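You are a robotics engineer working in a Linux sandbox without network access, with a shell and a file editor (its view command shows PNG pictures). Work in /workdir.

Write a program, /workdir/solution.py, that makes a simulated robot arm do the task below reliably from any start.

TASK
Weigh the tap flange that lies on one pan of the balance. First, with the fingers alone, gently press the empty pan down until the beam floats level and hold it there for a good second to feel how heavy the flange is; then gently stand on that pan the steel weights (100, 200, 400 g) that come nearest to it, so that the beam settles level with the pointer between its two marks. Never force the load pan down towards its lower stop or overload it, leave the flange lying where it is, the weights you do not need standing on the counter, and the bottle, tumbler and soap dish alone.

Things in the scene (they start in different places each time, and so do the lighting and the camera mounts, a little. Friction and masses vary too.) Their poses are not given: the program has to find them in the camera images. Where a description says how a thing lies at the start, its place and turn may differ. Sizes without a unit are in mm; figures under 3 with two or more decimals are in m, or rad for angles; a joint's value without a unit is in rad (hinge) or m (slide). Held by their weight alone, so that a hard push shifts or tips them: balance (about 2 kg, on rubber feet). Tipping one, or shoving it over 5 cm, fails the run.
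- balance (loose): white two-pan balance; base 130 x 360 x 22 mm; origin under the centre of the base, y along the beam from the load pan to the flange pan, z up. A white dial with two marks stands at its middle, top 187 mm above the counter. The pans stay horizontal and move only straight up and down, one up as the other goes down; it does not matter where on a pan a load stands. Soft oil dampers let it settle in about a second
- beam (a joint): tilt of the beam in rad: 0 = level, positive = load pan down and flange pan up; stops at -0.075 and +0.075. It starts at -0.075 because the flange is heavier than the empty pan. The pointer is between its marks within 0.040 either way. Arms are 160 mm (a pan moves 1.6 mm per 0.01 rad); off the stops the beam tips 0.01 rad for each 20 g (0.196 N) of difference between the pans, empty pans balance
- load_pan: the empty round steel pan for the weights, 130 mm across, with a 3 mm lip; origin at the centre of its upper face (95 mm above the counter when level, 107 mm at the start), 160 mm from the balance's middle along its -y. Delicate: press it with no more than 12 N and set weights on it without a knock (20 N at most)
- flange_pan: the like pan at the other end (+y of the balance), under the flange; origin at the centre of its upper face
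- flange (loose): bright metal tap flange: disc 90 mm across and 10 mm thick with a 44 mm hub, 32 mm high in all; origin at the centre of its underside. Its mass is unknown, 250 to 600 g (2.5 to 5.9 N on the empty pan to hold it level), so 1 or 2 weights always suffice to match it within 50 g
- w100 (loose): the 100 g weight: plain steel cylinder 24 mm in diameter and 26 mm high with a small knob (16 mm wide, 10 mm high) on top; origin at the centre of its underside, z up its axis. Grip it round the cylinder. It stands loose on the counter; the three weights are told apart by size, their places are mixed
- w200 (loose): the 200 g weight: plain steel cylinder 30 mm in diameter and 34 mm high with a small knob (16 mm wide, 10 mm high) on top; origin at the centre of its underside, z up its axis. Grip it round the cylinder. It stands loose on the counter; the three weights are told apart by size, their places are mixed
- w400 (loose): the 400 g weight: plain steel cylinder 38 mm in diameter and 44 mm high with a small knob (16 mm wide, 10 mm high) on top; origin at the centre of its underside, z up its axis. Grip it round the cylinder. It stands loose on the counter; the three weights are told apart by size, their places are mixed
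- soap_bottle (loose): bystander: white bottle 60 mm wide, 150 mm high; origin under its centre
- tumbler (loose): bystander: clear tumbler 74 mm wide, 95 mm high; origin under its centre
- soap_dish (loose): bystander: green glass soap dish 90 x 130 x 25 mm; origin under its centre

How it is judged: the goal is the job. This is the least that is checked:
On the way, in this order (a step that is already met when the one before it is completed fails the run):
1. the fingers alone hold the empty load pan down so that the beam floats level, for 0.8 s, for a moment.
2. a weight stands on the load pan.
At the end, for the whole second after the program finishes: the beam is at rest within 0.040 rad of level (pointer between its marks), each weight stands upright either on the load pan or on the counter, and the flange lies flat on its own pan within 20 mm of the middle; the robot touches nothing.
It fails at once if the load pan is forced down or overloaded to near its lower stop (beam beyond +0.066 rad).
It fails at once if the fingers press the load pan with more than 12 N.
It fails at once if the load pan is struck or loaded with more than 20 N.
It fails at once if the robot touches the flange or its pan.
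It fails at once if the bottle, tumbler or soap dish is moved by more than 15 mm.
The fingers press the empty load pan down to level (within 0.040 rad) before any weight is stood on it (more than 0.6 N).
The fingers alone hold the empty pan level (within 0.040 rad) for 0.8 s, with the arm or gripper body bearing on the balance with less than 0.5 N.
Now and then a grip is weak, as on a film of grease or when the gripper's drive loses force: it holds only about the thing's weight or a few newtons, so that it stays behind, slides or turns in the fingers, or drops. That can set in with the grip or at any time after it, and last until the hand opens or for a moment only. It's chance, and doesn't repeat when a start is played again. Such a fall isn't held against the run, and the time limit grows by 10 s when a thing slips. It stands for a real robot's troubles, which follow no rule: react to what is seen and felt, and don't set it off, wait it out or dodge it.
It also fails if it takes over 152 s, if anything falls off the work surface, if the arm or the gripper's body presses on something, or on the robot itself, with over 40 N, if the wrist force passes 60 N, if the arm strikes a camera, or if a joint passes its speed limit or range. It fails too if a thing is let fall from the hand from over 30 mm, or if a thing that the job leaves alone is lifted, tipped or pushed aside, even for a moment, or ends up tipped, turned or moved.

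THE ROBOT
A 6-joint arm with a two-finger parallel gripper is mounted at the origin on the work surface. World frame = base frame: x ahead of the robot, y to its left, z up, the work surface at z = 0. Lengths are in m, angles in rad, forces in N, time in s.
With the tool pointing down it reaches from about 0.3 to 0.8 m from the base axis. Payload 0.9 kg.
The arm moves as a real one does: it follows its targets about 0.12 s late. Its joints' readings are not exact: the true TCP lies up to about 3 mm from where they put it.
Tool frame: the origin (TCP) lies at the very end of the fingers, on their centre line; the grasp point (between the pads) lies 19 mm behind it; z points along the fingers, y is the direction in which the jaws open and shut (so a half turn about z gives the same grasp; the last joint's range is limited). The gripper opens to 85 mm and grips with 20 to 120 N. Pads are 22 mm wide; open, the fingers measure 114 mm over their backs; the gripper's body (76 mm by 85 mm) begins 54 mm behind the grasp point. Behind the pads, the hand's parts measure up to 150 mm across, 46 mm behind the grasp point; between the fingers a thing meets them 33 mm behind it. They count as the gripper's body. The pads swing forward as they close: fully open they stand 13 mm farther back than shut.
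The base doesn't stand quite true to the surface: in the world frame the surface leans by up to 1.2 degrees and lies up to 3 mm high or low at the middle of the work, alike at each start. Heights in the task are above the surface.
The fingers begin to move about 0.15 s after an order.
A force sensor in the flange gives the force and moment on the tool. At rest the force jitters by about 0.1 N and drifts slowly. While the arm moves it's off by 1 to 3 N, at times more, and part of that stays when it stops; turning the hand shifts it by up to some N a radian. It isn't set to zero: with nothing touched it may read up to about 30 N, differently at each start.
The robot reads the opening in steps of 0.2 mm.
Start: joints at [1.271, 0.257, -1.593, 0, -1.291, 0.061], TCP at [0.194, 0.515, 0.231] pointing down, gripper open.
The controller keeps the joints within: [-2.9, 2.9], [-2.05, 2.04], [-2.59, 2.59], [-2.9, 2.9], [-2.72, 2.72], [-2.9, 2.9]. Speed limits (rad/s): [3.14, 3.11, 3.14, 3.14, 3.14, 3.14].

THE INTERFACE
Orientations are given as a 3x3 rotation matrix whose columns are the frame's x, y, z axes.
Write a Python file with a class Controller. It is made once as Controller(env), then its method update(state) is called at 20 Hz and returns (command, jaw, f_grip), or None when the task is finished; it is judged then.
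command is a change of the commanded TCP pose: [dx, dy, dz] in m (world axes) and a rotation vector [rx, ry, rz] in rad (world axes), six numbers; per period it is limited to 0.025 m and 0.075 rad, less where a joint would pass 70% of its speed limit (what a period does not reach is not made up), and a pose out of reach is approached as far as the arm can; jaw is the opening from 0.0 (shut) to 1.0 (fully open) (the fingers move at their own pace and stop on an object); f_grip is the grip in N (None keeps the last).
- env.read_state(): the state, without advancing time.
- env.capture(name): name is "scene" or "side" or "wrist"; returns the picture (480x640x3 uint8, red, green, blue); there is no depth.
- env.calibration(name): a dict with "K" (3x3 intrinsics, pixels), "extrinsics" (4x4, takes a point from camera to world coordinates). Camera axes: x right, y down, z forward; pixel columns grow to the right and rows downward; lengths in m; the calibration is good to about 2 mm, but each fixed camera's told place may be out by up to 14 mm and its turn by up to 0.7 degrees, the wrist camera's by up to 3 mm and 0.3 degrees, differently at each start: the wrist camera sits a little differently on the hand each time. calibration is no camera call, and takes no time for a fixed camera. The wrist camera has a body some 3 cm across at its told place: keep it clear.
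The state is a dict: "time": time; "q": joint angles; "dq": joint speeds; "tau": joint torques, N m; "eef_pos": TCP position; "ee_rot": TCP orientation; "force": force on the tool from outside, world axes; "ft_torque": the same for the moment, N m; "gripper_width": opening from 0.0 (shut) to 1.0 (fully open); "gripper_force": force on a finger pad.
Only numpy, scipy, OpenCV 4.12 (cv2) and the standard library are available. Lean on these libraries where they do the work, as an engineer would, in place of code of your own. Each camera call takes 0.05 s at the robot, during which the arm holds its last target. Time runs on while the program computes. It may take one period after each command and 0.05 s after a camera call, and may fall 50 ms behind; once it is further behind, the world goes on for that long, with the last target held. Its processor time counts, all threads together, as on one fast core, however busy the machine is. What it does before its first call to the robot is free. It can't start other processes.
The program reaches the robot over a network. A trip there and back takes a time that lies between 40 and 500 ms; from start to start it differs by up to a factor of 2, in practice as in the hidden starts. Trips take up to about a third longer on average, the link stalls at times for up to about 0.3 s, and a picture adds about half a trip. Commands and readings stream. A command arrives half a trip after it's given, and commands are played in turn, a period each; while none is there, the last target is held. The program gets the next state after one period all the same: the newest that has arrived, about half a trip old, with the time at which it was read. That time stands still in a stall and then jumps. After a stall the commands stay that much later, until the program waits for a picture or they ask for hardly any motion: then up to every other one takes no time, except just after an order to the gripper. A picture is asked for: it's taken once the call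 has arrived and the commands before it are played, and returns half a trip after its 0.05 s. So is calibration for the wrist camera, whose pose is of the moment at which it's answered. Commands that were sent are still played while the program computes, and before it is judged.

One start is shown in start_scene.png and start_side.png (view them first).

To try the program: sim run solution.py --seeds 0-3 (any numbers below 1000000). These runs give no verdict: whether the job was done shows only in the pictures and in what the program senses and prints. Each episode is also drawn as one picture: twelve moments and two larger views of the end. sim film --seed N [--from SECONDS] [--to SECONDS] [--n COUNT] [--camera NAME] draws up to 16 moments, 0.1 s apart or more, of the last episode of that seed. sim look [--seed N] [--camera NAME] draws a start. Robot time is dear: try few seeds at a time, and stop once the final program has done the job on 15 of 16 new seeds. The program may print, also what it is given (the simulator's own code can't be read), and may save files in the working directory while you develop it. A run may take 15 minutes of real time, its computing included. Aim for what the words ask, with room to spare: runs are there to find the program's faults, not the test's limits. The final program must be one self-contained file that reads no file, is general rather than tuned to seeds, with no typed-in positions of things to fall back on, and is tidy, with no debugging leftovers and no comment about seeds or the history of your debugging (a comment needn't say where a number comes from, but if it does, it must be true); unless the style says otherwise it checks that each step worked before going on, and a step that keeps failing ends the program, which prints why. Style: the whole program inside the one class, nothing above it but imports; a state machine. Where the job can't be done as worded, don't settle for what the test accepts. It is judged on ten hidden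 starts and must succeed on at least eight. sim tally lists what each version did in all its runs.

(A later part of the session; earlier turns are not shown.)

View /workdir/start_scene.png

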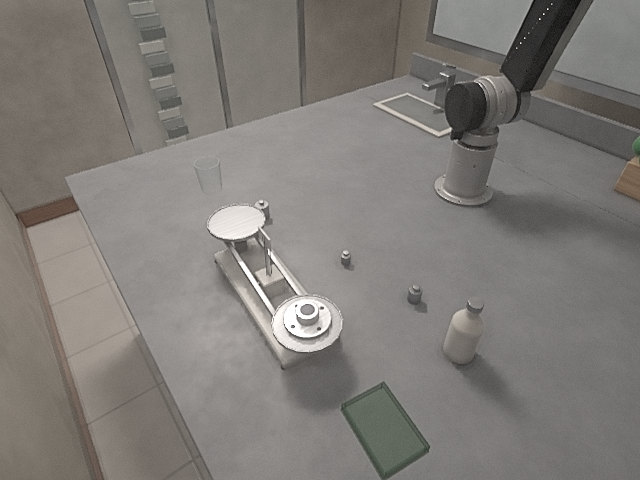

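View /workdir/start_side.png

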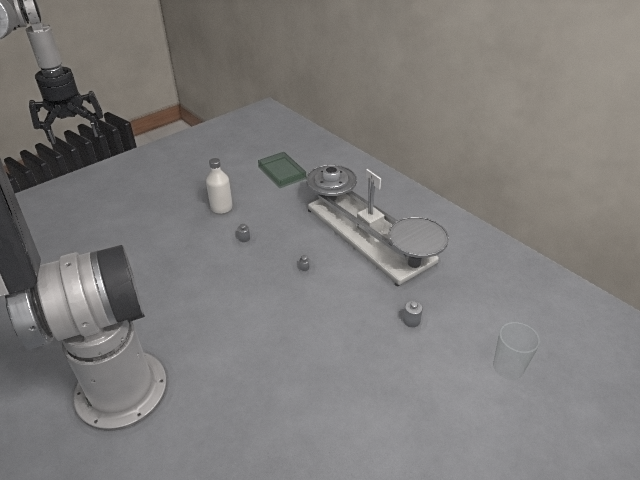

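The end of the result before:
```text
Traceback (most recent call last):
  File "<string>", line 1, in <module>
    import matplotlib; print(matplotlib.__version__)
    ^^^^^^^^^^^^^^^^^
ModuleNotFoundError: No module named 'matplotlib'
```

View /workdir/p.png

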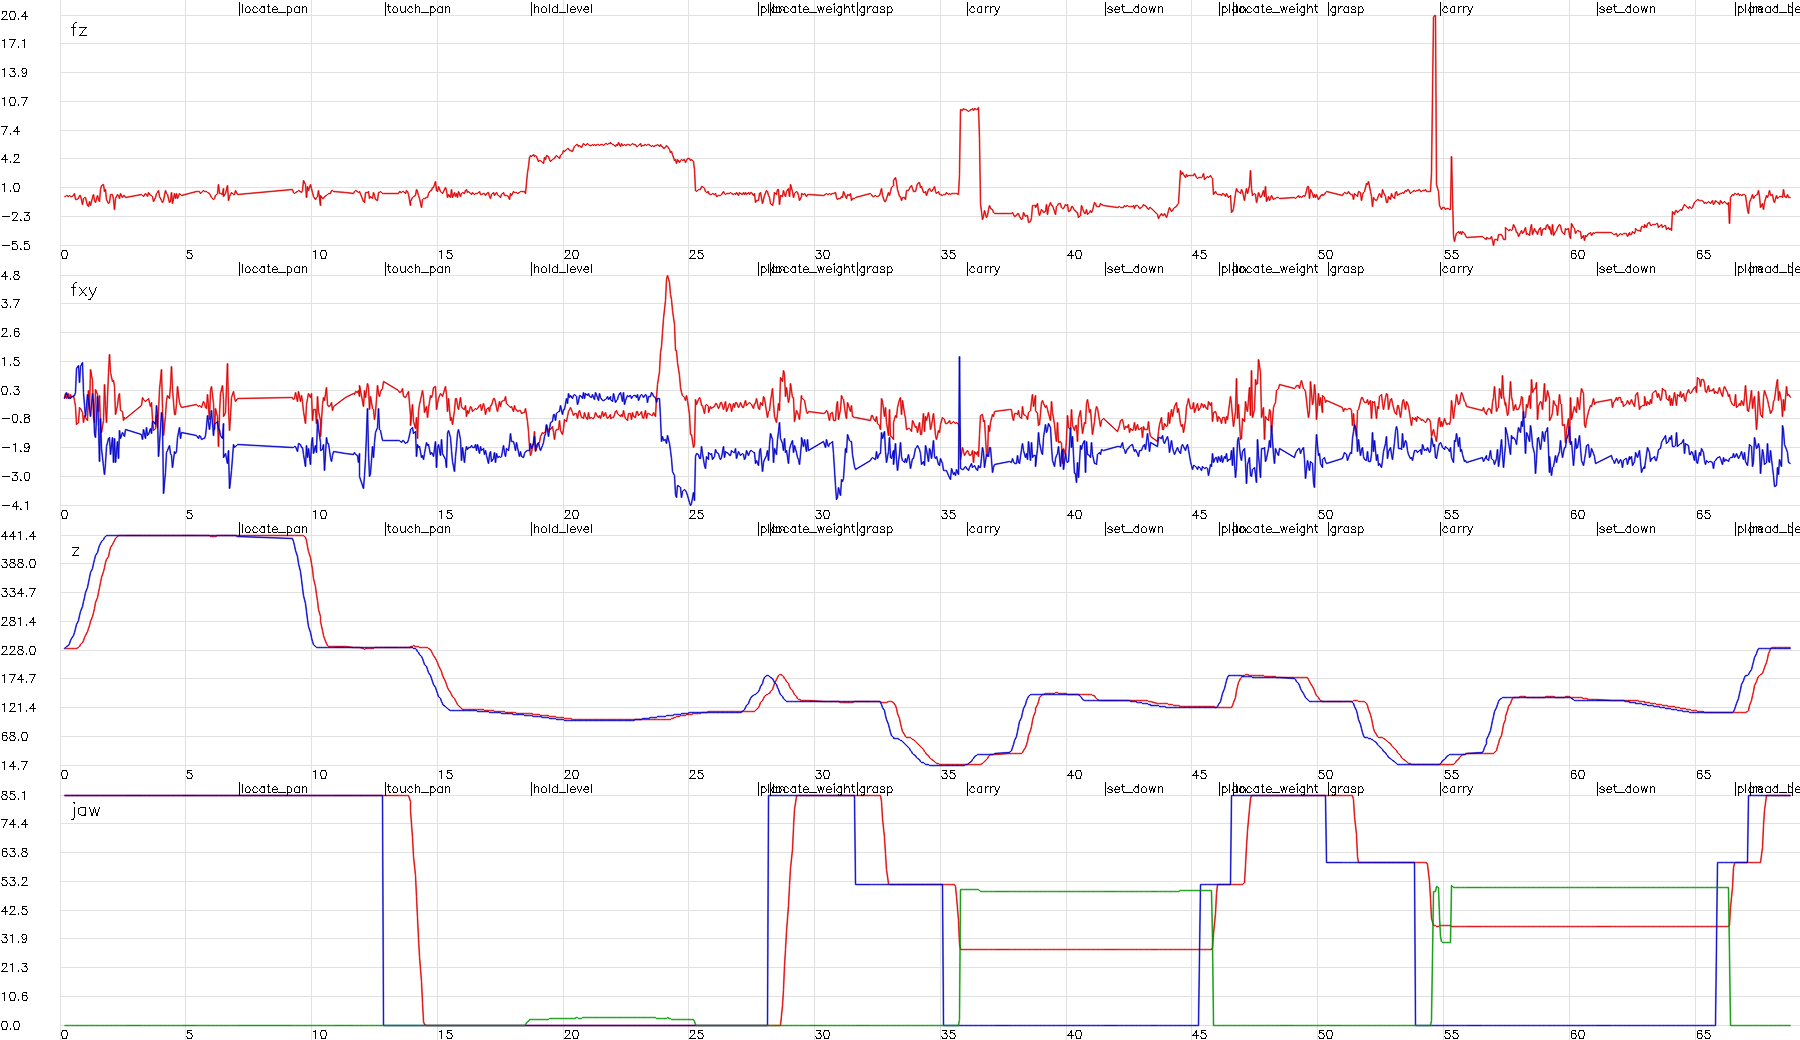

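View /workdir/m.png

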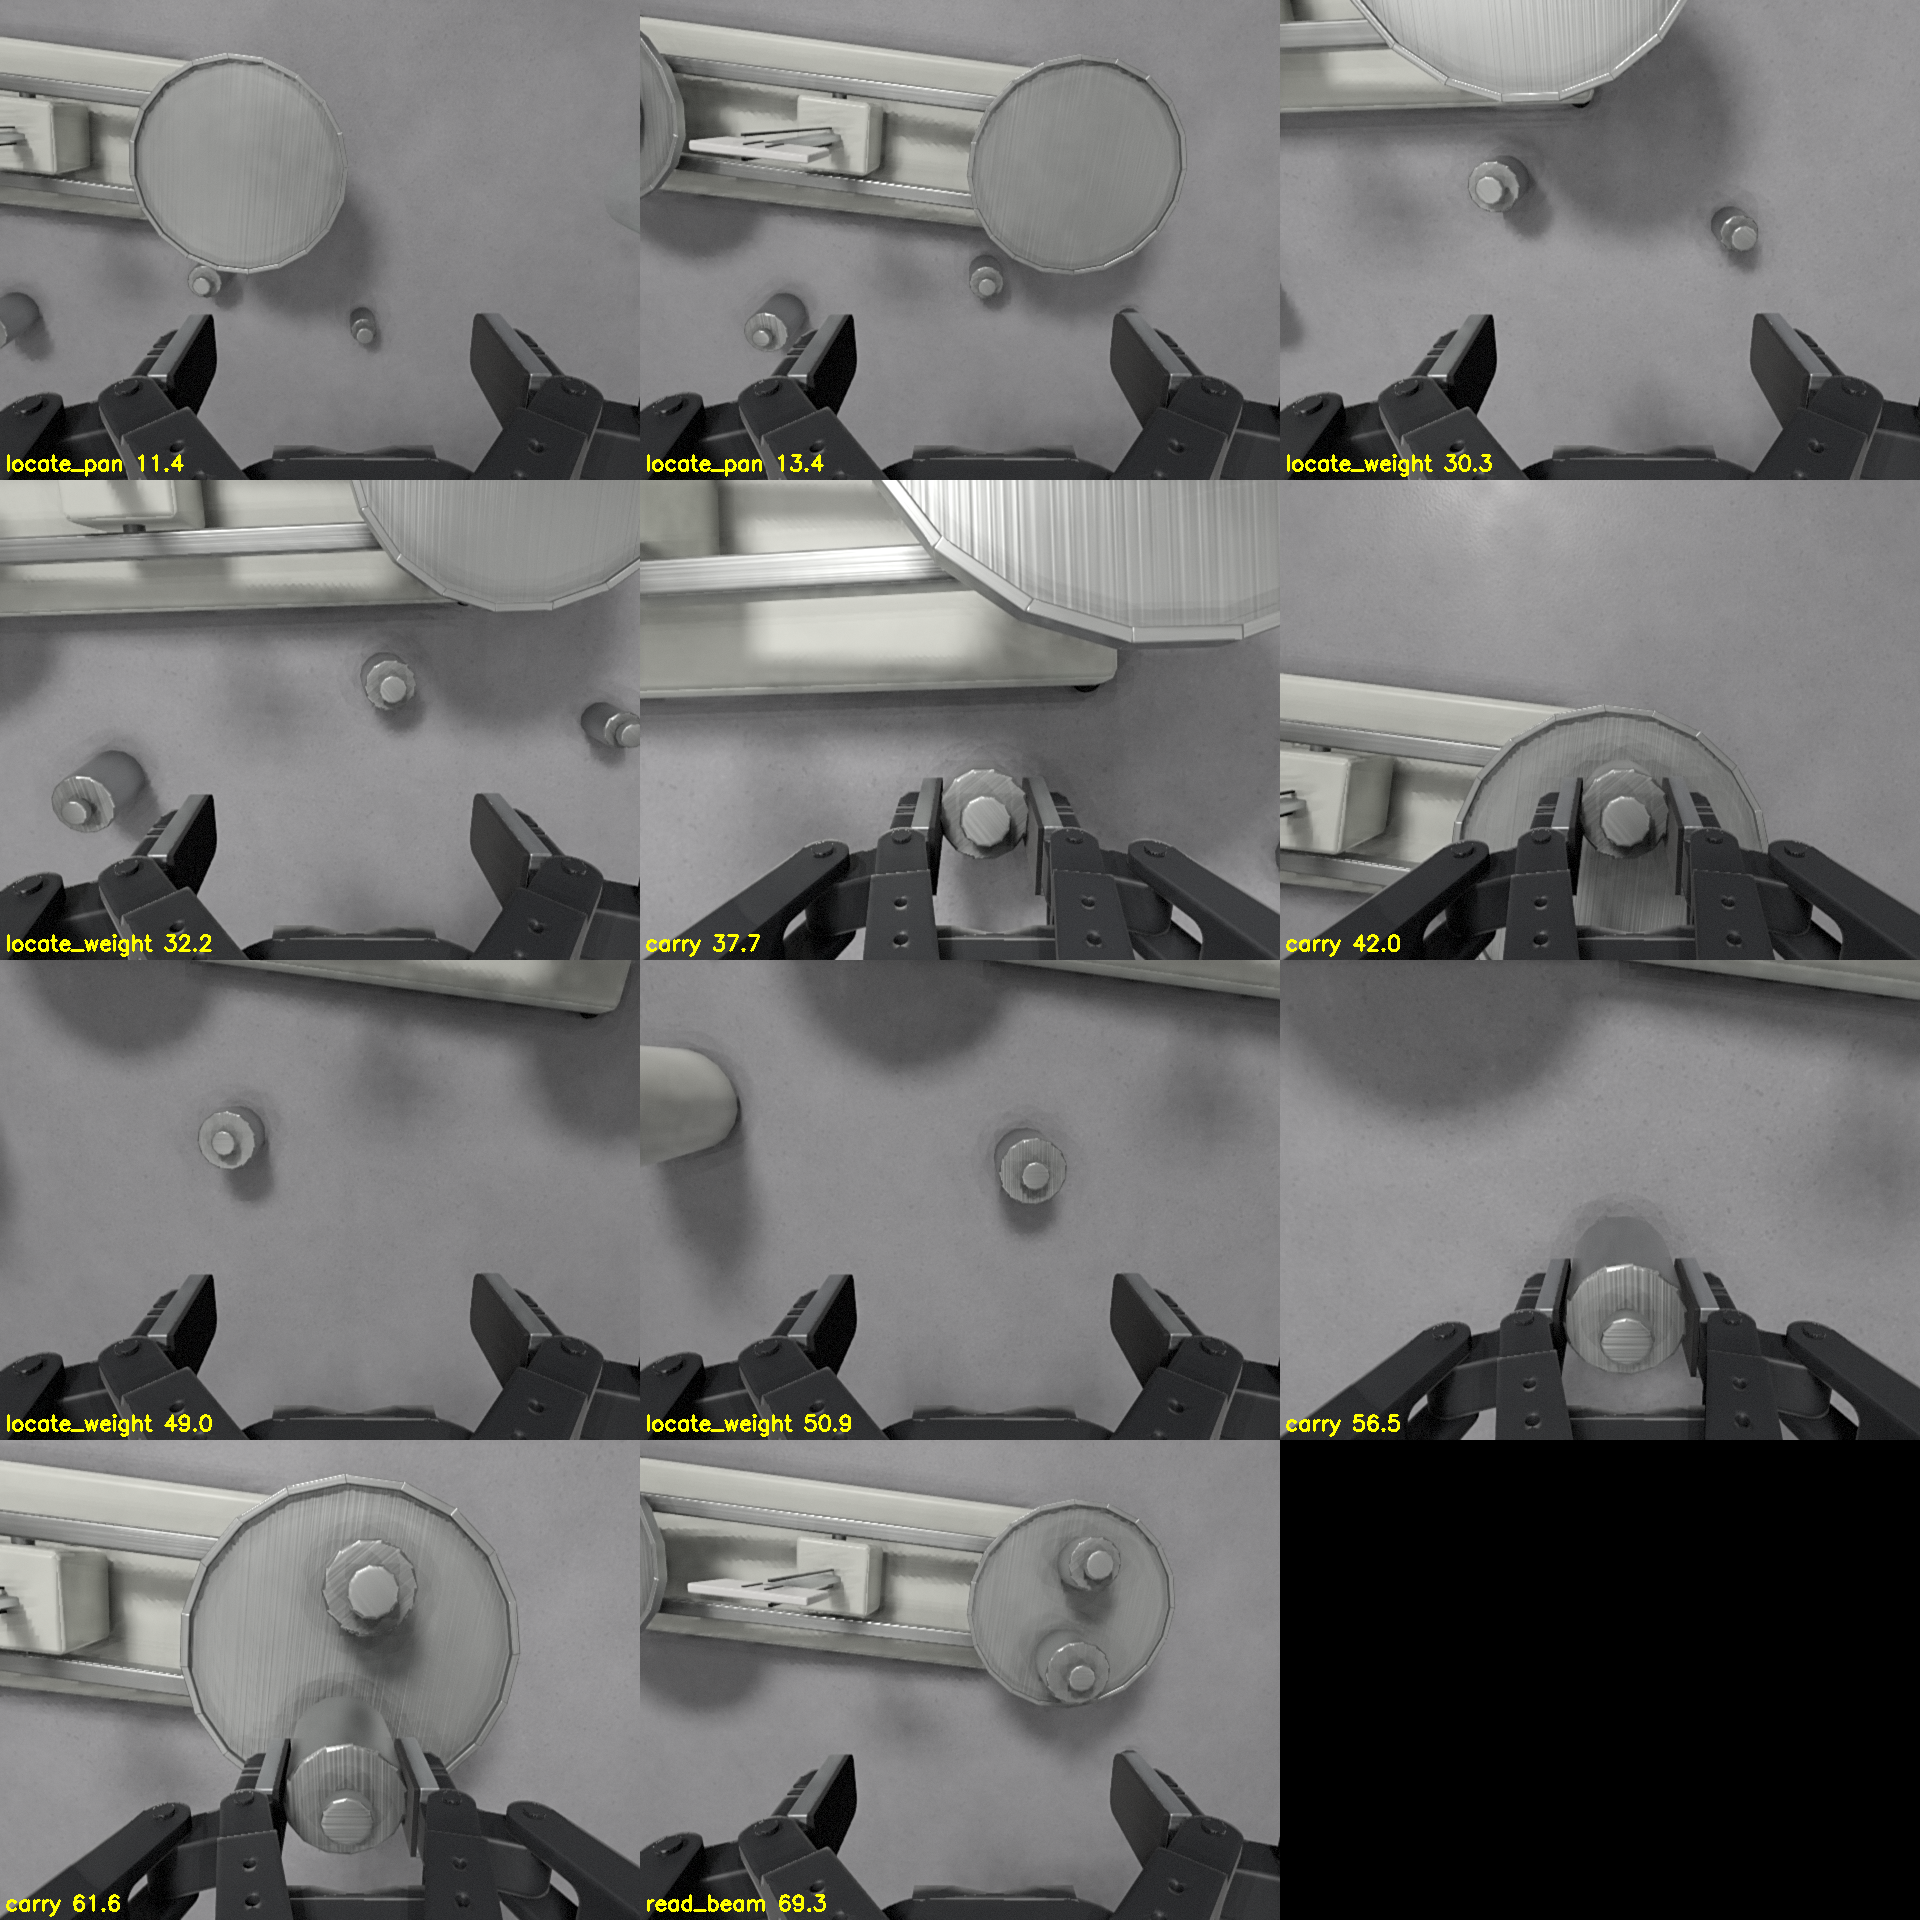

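```bash
cd /workdir; python3 -c "
import pickle,numpy as np
np.set_printoptions(precision=2,suppress=True,linewidth=200)
for tag in ('090538','476632'):
  D=pickle.load(open(f'd/r_{tag}.pkl','rb'))
  for i,s in enumerate(D['tr']):
    if 16<s['time']<27.2 and (i%3==0 or 17.8<s['time']<18.9): print('%.2f'%s['time'],'%.2f'%(s['cmd'][2]*1e3),s['eef_pos']*1e3,s['force'],'%.3f'%s['gripper_force'])
  print()
"
```

```text
16.12 116.17 [616.4  -91.78 116.79] [ 1.33 -7.61  1.1 ] 0.000
16.25 116.17 [616.52 -91.92 116.78] [ 0.99 -7.43  0.99] 0.000
16.42 115.57 [616.53 -91.92 116.78] [ 1.11 -7.44  0.95] 0.000
16.57 114.97 [616.53 -91.92 116.78] [ 1.18 -7.56  0.78] 0.000
16.71 114.37 [616.53 -91.91 116.78] [ 1.34 -7.42  0.7 ] 0.000
16.86 113.77 [616.54 -91.92 116.61] [ 1.24 -7.7   0.74] 0.000
17.02 113.17 [616.45 -91.91 115.84] [ 1.25 -8.06  0.89] 0.000
17.16 112.57 [616.43 -91.91 115.16] [ 1.31 -7.99  0.73] 0.000
17.32 111.97 [616.45 -91.91 114.53] [ 1.42 -8.02  0.84] 0.000
17.47 111.37 [616.46 -91.91 113.94] [ 1.48 -7.78  0.47] 0.000
17.62 110.77 [616.46 -91.91 113.34] [ 1.51 -7.38  0.91] 0.000
17.76 110.17 [616.46 -91.91 112.77] [ 1.4  -7.5   0.55] 0.000
17.82 109.97 [616.46 -91.91 112.54] [ 1.33 -7.56  0.45] 0.000
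17.85 109.77 [616.46 -91.91 112.41] [ 1.29 -7.29  0.17] 0.000
17.91 109.57 [616.46 -91.91 112.17] [ 1.23 -6.91  0.77] 0.000
17.95 109.37 [616.46 -91.91 112.  ] [ 1.3  -7.23  0.59] 0.000
18.02 109.17 [616.46 -91.91 111.74] [ 1.09 -7.23  0.99] 0.000
18.07 108.97 [616.46 -91.91 111.54] [ 1.33 -7.35  0.92] 0.000
18.11 108.77 [616.46 -91.91 111.37] [ 1.18 -7.56  0.93] 0.000
18.17 108.57 [616.46 -91.91 111.14] [ 1.16 -7.25  0.9 ] 0.000
18.19 108.37 [616.46 -91.91 111.04] [ 1.09 -7.45  0.79] 0.000
18.25 108.17 [616.46 -91.91 110.81] [ 1.11 -7.8   0.96] 0.000
18.30 107.97 [616.46 -91.91 110.61] [ 1.13 -7.6   1.04] 0.000
18.36 107.77 [616.46 -91.91 110.37] [ 1.01 -7.79  1.  ] 0.000
18.42 107.57 [616.46 -91.91 110.14] [ 1.04 -7.82  1.  ] 0.000
18.47 107.37 [616.46 -91.91 109.94] [ 1.04 -7.68  1.  ] 0.000
18.52 107.17 [616.46 -91.91 109.74] [ 1.22 -7.6   0.82] 0.004
18.57 106.97 [616.48 -91.91 109.65] [ 0.7  -7.58  3.2 ] 1.219
18.62 106.77 [616.49 -91.91 109.63] [ 0.3  -7.56  3.84] 1.447
18.67 106.47 [616.5  -91.92 109.61] [-0.27 -7.58  4.87] 1.957
18.72 106.17 [616.51 -91.92 109.52] [-0.63 -7.27  5.11] 2.020
18.75 105.87 [616.51 -91.92 109.36] [-0.5  -7.48  4.9 ] 1.970
18.82 105.57 [616.51 -91.92 108.96] [-0.12 -7.28  5.18] 2.000
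18.87 105.27 [616.51 -91.91 108.66] [ 0.29 -7.    4.99] 2.011
18.94 104.67 [616.52 -91.91 108.26] [-0.33 -7.38  4.95] 2.030
19.12 103.77 [616.52 -91.91 107.43] [ 0.1  -7.55  4.45] 2.094
19.27 102.87 [616.53 -91.91 106.53] [ 0.26 -7.03  4.89] 2.150
19.41 101.97 [616.54 -91.91 105.66] [ 0.31 -7.    4.9 ] 2.202
19.57 101.07 [616.54 -91.91 104.71] [ 0.5  -6.44  4.64] 2.260
19.72 100.17 [616.55 -91.9  103.81] [ 0.31 -6.38  4.98] 2.314
19.86 99.27 [616.56 -91.9  102.96] [ 0.76 -6.04  4.7 ] 2.366
20.02 98.37 [616.56 -91.9  102.02] [ 0.44 -5.97  5.58] 2.424
20.17 97.74 [616.57 -91.9  101.12] [ 0.88 -5.75  5.89] 2.479
20.31 97.74 [616.58 -91.89 100.27] [ 1.24 -5.41  5.59] 2.531
20.47 97.74 [616.59 -91.89  99.34] [ 1.03 -5.4   6.06] 2.586
20.62 97.74 [616.59 -91.89  98.51] [ 1.05 -5.64  6.13] 2.588
20.76 97.74 [616.6  -91.89  98.35] [ 0.86 -5.54  6.17] 2.595
20.90 97.74 [616.6  -91.89  98.35] [ 0.89 -5.36  6.23] 2.589
21.04 97.74 [616.59 -91.89  98.35] [ 0.83 -5.48  6.21] 2.591
21.22 97.74 [616.6  -91.89  98.35] [ 0.83 -5.49  6.18] 2.590
21.36 97.74 [616.59 -91.89  98.35] [ 0.9  -5.52  6.3 ] 2.590
21.50 97.74 [616.59 -91.89  98.35] [ 0.83 -5.49  6.34] 2.590
21.67 97.74 [616.6  -91.89  98.35] [ 1.05 -5.57  6.39] 2.590
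21.81 97.74 [616.6  -91.89  98.35] [ 0.84 -5.58  6.47] 2.590
21.97 97.74 [616.59 -91.89  98.35] [ 0.85 -5.64  6.32] 2.591
22.12 97.74 [616.6  -91.89  98.35] [ 1.15 -5.62  6.29] 2.590
22.27 97.74 [616.6  -91.89  98.35] [ 0.89 -5.32  6.06] 2.590
22.42 97.74 [616.6  -91.89  98.35] [ 1.12 -5.3   6.24] 2.591
22.57 97.74 [616.6  -91.89  98.35] [ 0.74 -5.41  6.3 ] 2.590
22.72 97.74 [616.6  -91.89  98.35] [ 0.79 -5.53  6.29] 2.590
22.87 98.34 [616.59 -91.89  98.35] [ 0.84 -5.41  6.34] 2.590
23.01 99.24 [616.6  -91.89  98.35] [ 0.92 -5.63  6.23] 2.590
23.16 100.14 [616.59 -91.89  98.35] [ 0.84 -5.41  6.19] 2.590
23.32 101.04 [616.6  -91.89  98.35] [ 0.81 -5.44  6.21] 2.590
23.46 101.94 [616.59 -91.89  98.35] [ 0.96 -5.46  6.23] 2.590
23.60 102.84 [616.6  -91.89  98.35] [ 1.06 -5.48  6.11] 2.590
23.77 103.74 [616.56 -91.89  98.37] [ 2.16 -5.53  6.31] 2.574
23.91 104.64 [616.52 -91.84  98.39] [ 3.61 -7.19  6.07] 2.589
24.06 105.54 [616.47 -91.84  98.42] [ 5.42 -7.15  6.02] 2.585
24.22 106.44 [616.4  -91.83  98.59] [ 6.12 -7.3   5.7 ] 2.442
24.36 107.34 [615.75 -91.79 101.06] [ 5.02 -8.37  5.22] 2.194
24.52 108.24 [615.76 -91.8  104.13] [ 3.47 -9.41  4.22] 2.134
24.67 109.14 [615.77 -91.81 105.8 ] [ 2.03 -9.    4.53] 2.059
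24.82 110.04 [615.79 -91.81 107.01] [ 1.64 -9.08  4.67] 1.995
24.96 110.94 [615.8  -91.82 108.  ] [ 1.53 -9.33  4.75] 1.939
25.11 111.84 [615.82 -91.82 108.97] [ 0.19 -9.64  4.59] 1.882
25.26 112.74 [615.89 -91.79 109.75] [ 1.56 -7.79  1.11] 0.005
25.41 112.74 [616.14 -91.82 110.44] [ 1.63 -7.88  1.2 ] 0.000
25.56 112.74 [616.34 -91.83 111.75] [ 1.31 -7.68  1.56] 0.000
25.72 112.74 [616.42 -91.84 112.88] [ 1.38 -7.79  0.9 ] 0.000
25.87 112.74 [616.47 -91.85 113.3 ] [ 1.3  -7.71  0.7 ] 0.000
26.01 112.74 [616.45 -91.85 113.3 ] [ 1.27 -7.79  0.64] 0.000
26.17 112.74 [616.45 -91.84 113.3 ] [ 1.19 -7.67  0.61] 0.000
26.32 112.74 [616.45 -91.82 113.3 ] [ 1.43 -7.83  0.69] 0.000
26.46 112.74 [616.45 -91.73 113.29] [ 1.5  -7.6   0.71] 0.000
26.62 112.74 [616.45 -91.73 113.28] [ 1.4  -7.76  0.84] 0.000
26.77 112.74 [616.45 -91.73 113.29] [ 1.41 -7.66  0.71] 0.000
26.90 112.74 [616.45 -91.73 113.28] [ 1.46 -7.86  0.86] 0.000
27.05 112.74 [616.45 -91.73 113.28] [ 1.44 -7.74  0.82] 0.000

16.02 116.21 [ 683.05 -145.63  116.83] [-1.1   4.85  5.12] 0.000
16.17 116.01 [ 683.09 -145.64  116.83] [-1.09  4.77  5.08] 0.000
16.32 115.41 [ 683.09 -145.64  116.83] [-1.12  4.58  5.3 ] 0.000
16.47 114.81 [ 683.09 -145.64  116.83] [-1.04  4.67  5.06] 0.000
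16.62 114.21 [ 683.09 -145.64  116.83] [-1.18  4.54  5.1 ] 0.000
16.77 113.61 [ 683.04 -145.63  116.46] [-1.5   4.85  5.28] 0.000
16.93 113.01 [ 682.99 -145.62  115.57] [-1.33  4.27  5.28] 0.000
17.07 112.41 [ 683.   -145.62  114.97] [-1.44  4.64  5.57] 0.000
17.22 111.81 [ 683.01 -145.63  114.39] [-1.39  4.71  5.32] 0.000
17.36 111.21 [ 683.01 -145.63  113.83] [-1.24  4.65  5.05] 0.000
17.51 110.61 [ 683.01 -145.63  113.23] [-1.6   4.55  5.19] 0.000
17.60 110.01 [ 683.01 -145.63  112.87] [-1.86  4.61  5.02] 0.000
17.82 109.41 [ 683.02 -145.63  111.97] [-1.99  4.66  4.93] 0.000
17.86 109.21 [ 683.02 -145.63  111.83] [-1.73  4.5   4.83] 0.000
17.92 109.01 [ 683.   -145.62  111.63] [-1.58  4.17  4.77] 0.000
17.98 108.81 [ 682.99 -145.62  111.53] [-1.72  4.34  4.95] 0.000
18.01 108.61 [ 683.   -145.63  111.49] [-1.6   4.65  5.17] 0.000
18.07 108.41 [ 683.04 -145.63  111.35] [-1.48  4.59  4.75] 0.000
18.11 108.21 [ 683.04 -145.63  111.24] [-1.52  4.41  5.35] 0.000
18.18 108.01 [ 683.03 -145.63  110.96] [-1.52  4.77  5.39] 0.000
18.23 107.81 [ 683.02 -145.63  110.74] [-1.49  4.45  4.86] 0.000
18.27 107.61 [ 683.01 -145.63  110.57] [-1.3   4.54  4.88] 0.000
18.32 107.41 [ 683.01 -145.63  110.32] [-1.04  4.62  4.65] 0.000
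18.37 107.21 [ 683.01 -145.63  110.16] [-1.14  4.6   5.04] 0.000
18.42 107.01 [ 683.02 -145.63  109.97] [-1.26  4.62  5.8 ] 0.580
18.48 106.81 [ 683.03 -145.63  109.95] [-1.44  4.84  6.72] 1.027
18.52 106.61 [ 683.05 -145.63  109.94] [-2.42  5.02  7.  ] 1.153
18.57 106.31 [ 683.05 -145.65  109.91] [-2.28  5.31  7.57] 1.345
18.62 106.01 [ 683.05 -145.65  109.7 ] [-2.1   5.54  7.67] 1.378
18.68 105.71 [ 683.05 -145.65  109.36] [-2.15  5.3   7.37] 1.382
18.72 105.41 [ 683.05 -145.65  109.07] [-2.16  5.48  7.44] 1.388
18.77 105.11 [ 683.05 -145.65  108.76] [-2.28  5.6   7.44] 1.395
18.82 104.81 [ 683.05 -145.65  108.45] [-2.36  5.9   7.63] 1.408
18.88 104.51 [ 683.06 -145.65  108.23] [-2.73  6.06  7.85] 1.420
19.02 103.61 [ 683.06 -145.65  107.64] [-2.46  5.73  7.93] 1.457
19.18 102.71 [ 683.07 -145.65  106.9 ] [-2.72  5.85  8.24] 1.524
19.32 101.81 [ 683.07 -145.64  106.04] [-2.39  6.09  8.29] 1.574
19.48 100.91 [ 683.09 -145.62  105.09] [-2.62  5.63  8.76] 1.633
19.62 100.01 [ 683.09 -145.62  104.2 ] [-2.53  6.13  8.85] 1.685
19.77 99.11 [ 683.1  -145.61  103.3 ] [-2.42  5.75  8.77] 1.740
19.91 98.21 [ 683.11 -145.61  102.5 ] [-2.83  5.83  8.99] 1.789
20.07 98.16 [ 683.11 -145.61  101.51] [-2.92  6.16  9.11] 1.850
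20.23 98.16 [ 683.12 -145.61  100.61] [-2.22  6.32  8.7 ] 1.905
20.38 98.16 [ 683.13 -145.6    99.71] [-2.25  5.62  9.39] 1.960
20.52 98.16 [ 683.13 -145.6    98.87] [-2.09  5.51  8.98] 1.962
20.68 98.16 [ 683.13 -145.6    98.73] [-1.63  5.83  8.87] 1.957
20.82 98.16 [ 683.13 -145.6    98.73] [-2.02  5.61  9.06] 1.963
20.97 98.16 [ 683.13 -145.6    98.73] [-1.97  5.84  9.08] 1.963
21.12 98.16 [ 683.13 -145.6    98.73] [-2.26  5.63  9.12] 1.962
21.26 98.16 [ 683.13 -145.6    98.74] [-1.92  5.86  8.92] 1.962
21.42 98.16 [ 683.13 -145.6    98.73] [-1.87  5.72  8.9 ] 1.962
21.57 98.16 [ 683.13 -145.6    98.73] [-1.78  5.83  8.97] 1.962
21.73 98.16 [ 683.13 -145.6    98.73] [-2.04  5.73  8.9 ] 1.962
21.87 98.16 [ 683.09 -145.6    98.69] [-0.93  5.5   9.06] 1.978
22.02 98.16 [ 683.09 -145.6    98.69] [-0.73  5.32  9.21] 1.962
22.18 98.16 [ 683.09 -145.6    98.69] [-0.89  5.51  9.12] 1.965
22.32 98.16 [ 683.09 -145.6    98.69] [-1.02  5.36  9.08] 1.965
22.48 98.16 [ 683.1  -145.6    98.69] [-0.74  5.49  9.21] 1.964
22.62 98.16 [ 683.09 -145.6    98.69] [-0.91  5.53  9.21] 1.964
22.77 98.76 [ 683.09 -145.6    98.69] [-0.92  5.28  9.07] 1.965
22.91 99.66 [ 683.09 -145.6    98.69] [-0.97  5.51  9.27] 1.965
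23.07 100.56 [ 683.09 -145.6    98.69] [-0.85  5.35  9.33] 1.965
23.23 101.46 [ 683.09 -145.6    98.69] [-0.99  5.17  9.13] 1.964
23.38 102.36 [ 683.1  -145.6    98.69] [-1.08  5.5   9.11] 1.965
23.52 103.26 [ 683.03 -145.59   98.72] [1.58 4.77 8.96] 1.943
23.68 104.16 [ 682.24 -145.49   98.74] [1.89 3.37 9.14] 1.959
23.82 105.06 [ 681.86 -145.44  100.02] [0.91 3.6  8.5 ] 1.719
23.98 105.96 [ 681.9  -145.45  102.15] [-0.92  3.4   8.36] 1.664
24.12 106.86 [ 681.93 -145.46  103.54] [-1.88  3.38  8.2 ] 1.600
24.27 107.76 [ 681.97 -145.47  104.63] [-3.55  3.67  7.69] 1.539
24.42 108.66 [ 682.01 -145.47  105.58] [-4.88  4.1   7.5 ] 1.480
24.57 109.56 [ 682.48 -145.54  106.75] [-4.38  4.78  7.67] 1.398
24.71 110.46 [ 682.76 -145.58  107.73] [-4.33  4.42  7.52] 1.349
24.88 111.36 [ 682.92 -145.61  108.82] [-4.2   4.48  7.59] 1.312
25.02 112.26 [ 682.97 -145.62  109.75] [-3.72  5.08  7.27] 1.234
25.17 113.16 [ 683.38 -145.68  110.46] [-1.37  4.66  4.8 ] 0.000
25.32 113.16 [ 683.33 -145.67  111.43] [-1.09  4.64  4.84] 0.000
25.47 113.16 [ 683.2  -145.64  112.4 ] [-1.69  4.78  4.67] 0.000
25.62 113.16 [ 683.11 -145.63  113.34] [-1.94  4.22  4.73] 0.000
25.77 113.16 [ 683.1  -145.63  113.76] [-1.62  4.26  4.4 ] 0.000
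25.93 113.16 [ 683.06 -145.62  113.76] [-1.91  4.53  4.46] 0.000
26.07 113.16 [ 683.05 -145.62  113.76] [-1.82  4.31  4.68] 0.000
26.22 113.16 [ 683.05 -145.62  113.76] [-1.78  4.49  4.49] 0.000
26.36 113.16 [ 683.04 -145.62  113.76] [-1.81  4.28  4.78] 0.000
26.51 113.16 [ 683.04 -145.62  113.76] [-1.54  4.32  4.84] 0.000
26.68 113.16 [ 683.04 -145.62  113.76] [-1.79  4.22  4.65] 0.000
26.82 113.16 [ 683.04 -145.62  113.76] [-1.81  4.33  4.61] 0.000
26.98 113.16 [ 683.04 -145.62  113.76] [-1.72  4.23  4.64] 0.000
27.12 118.00 [ 683.04 -145.62  113.76] [-1.59  4.2   4.53] 0.000
```

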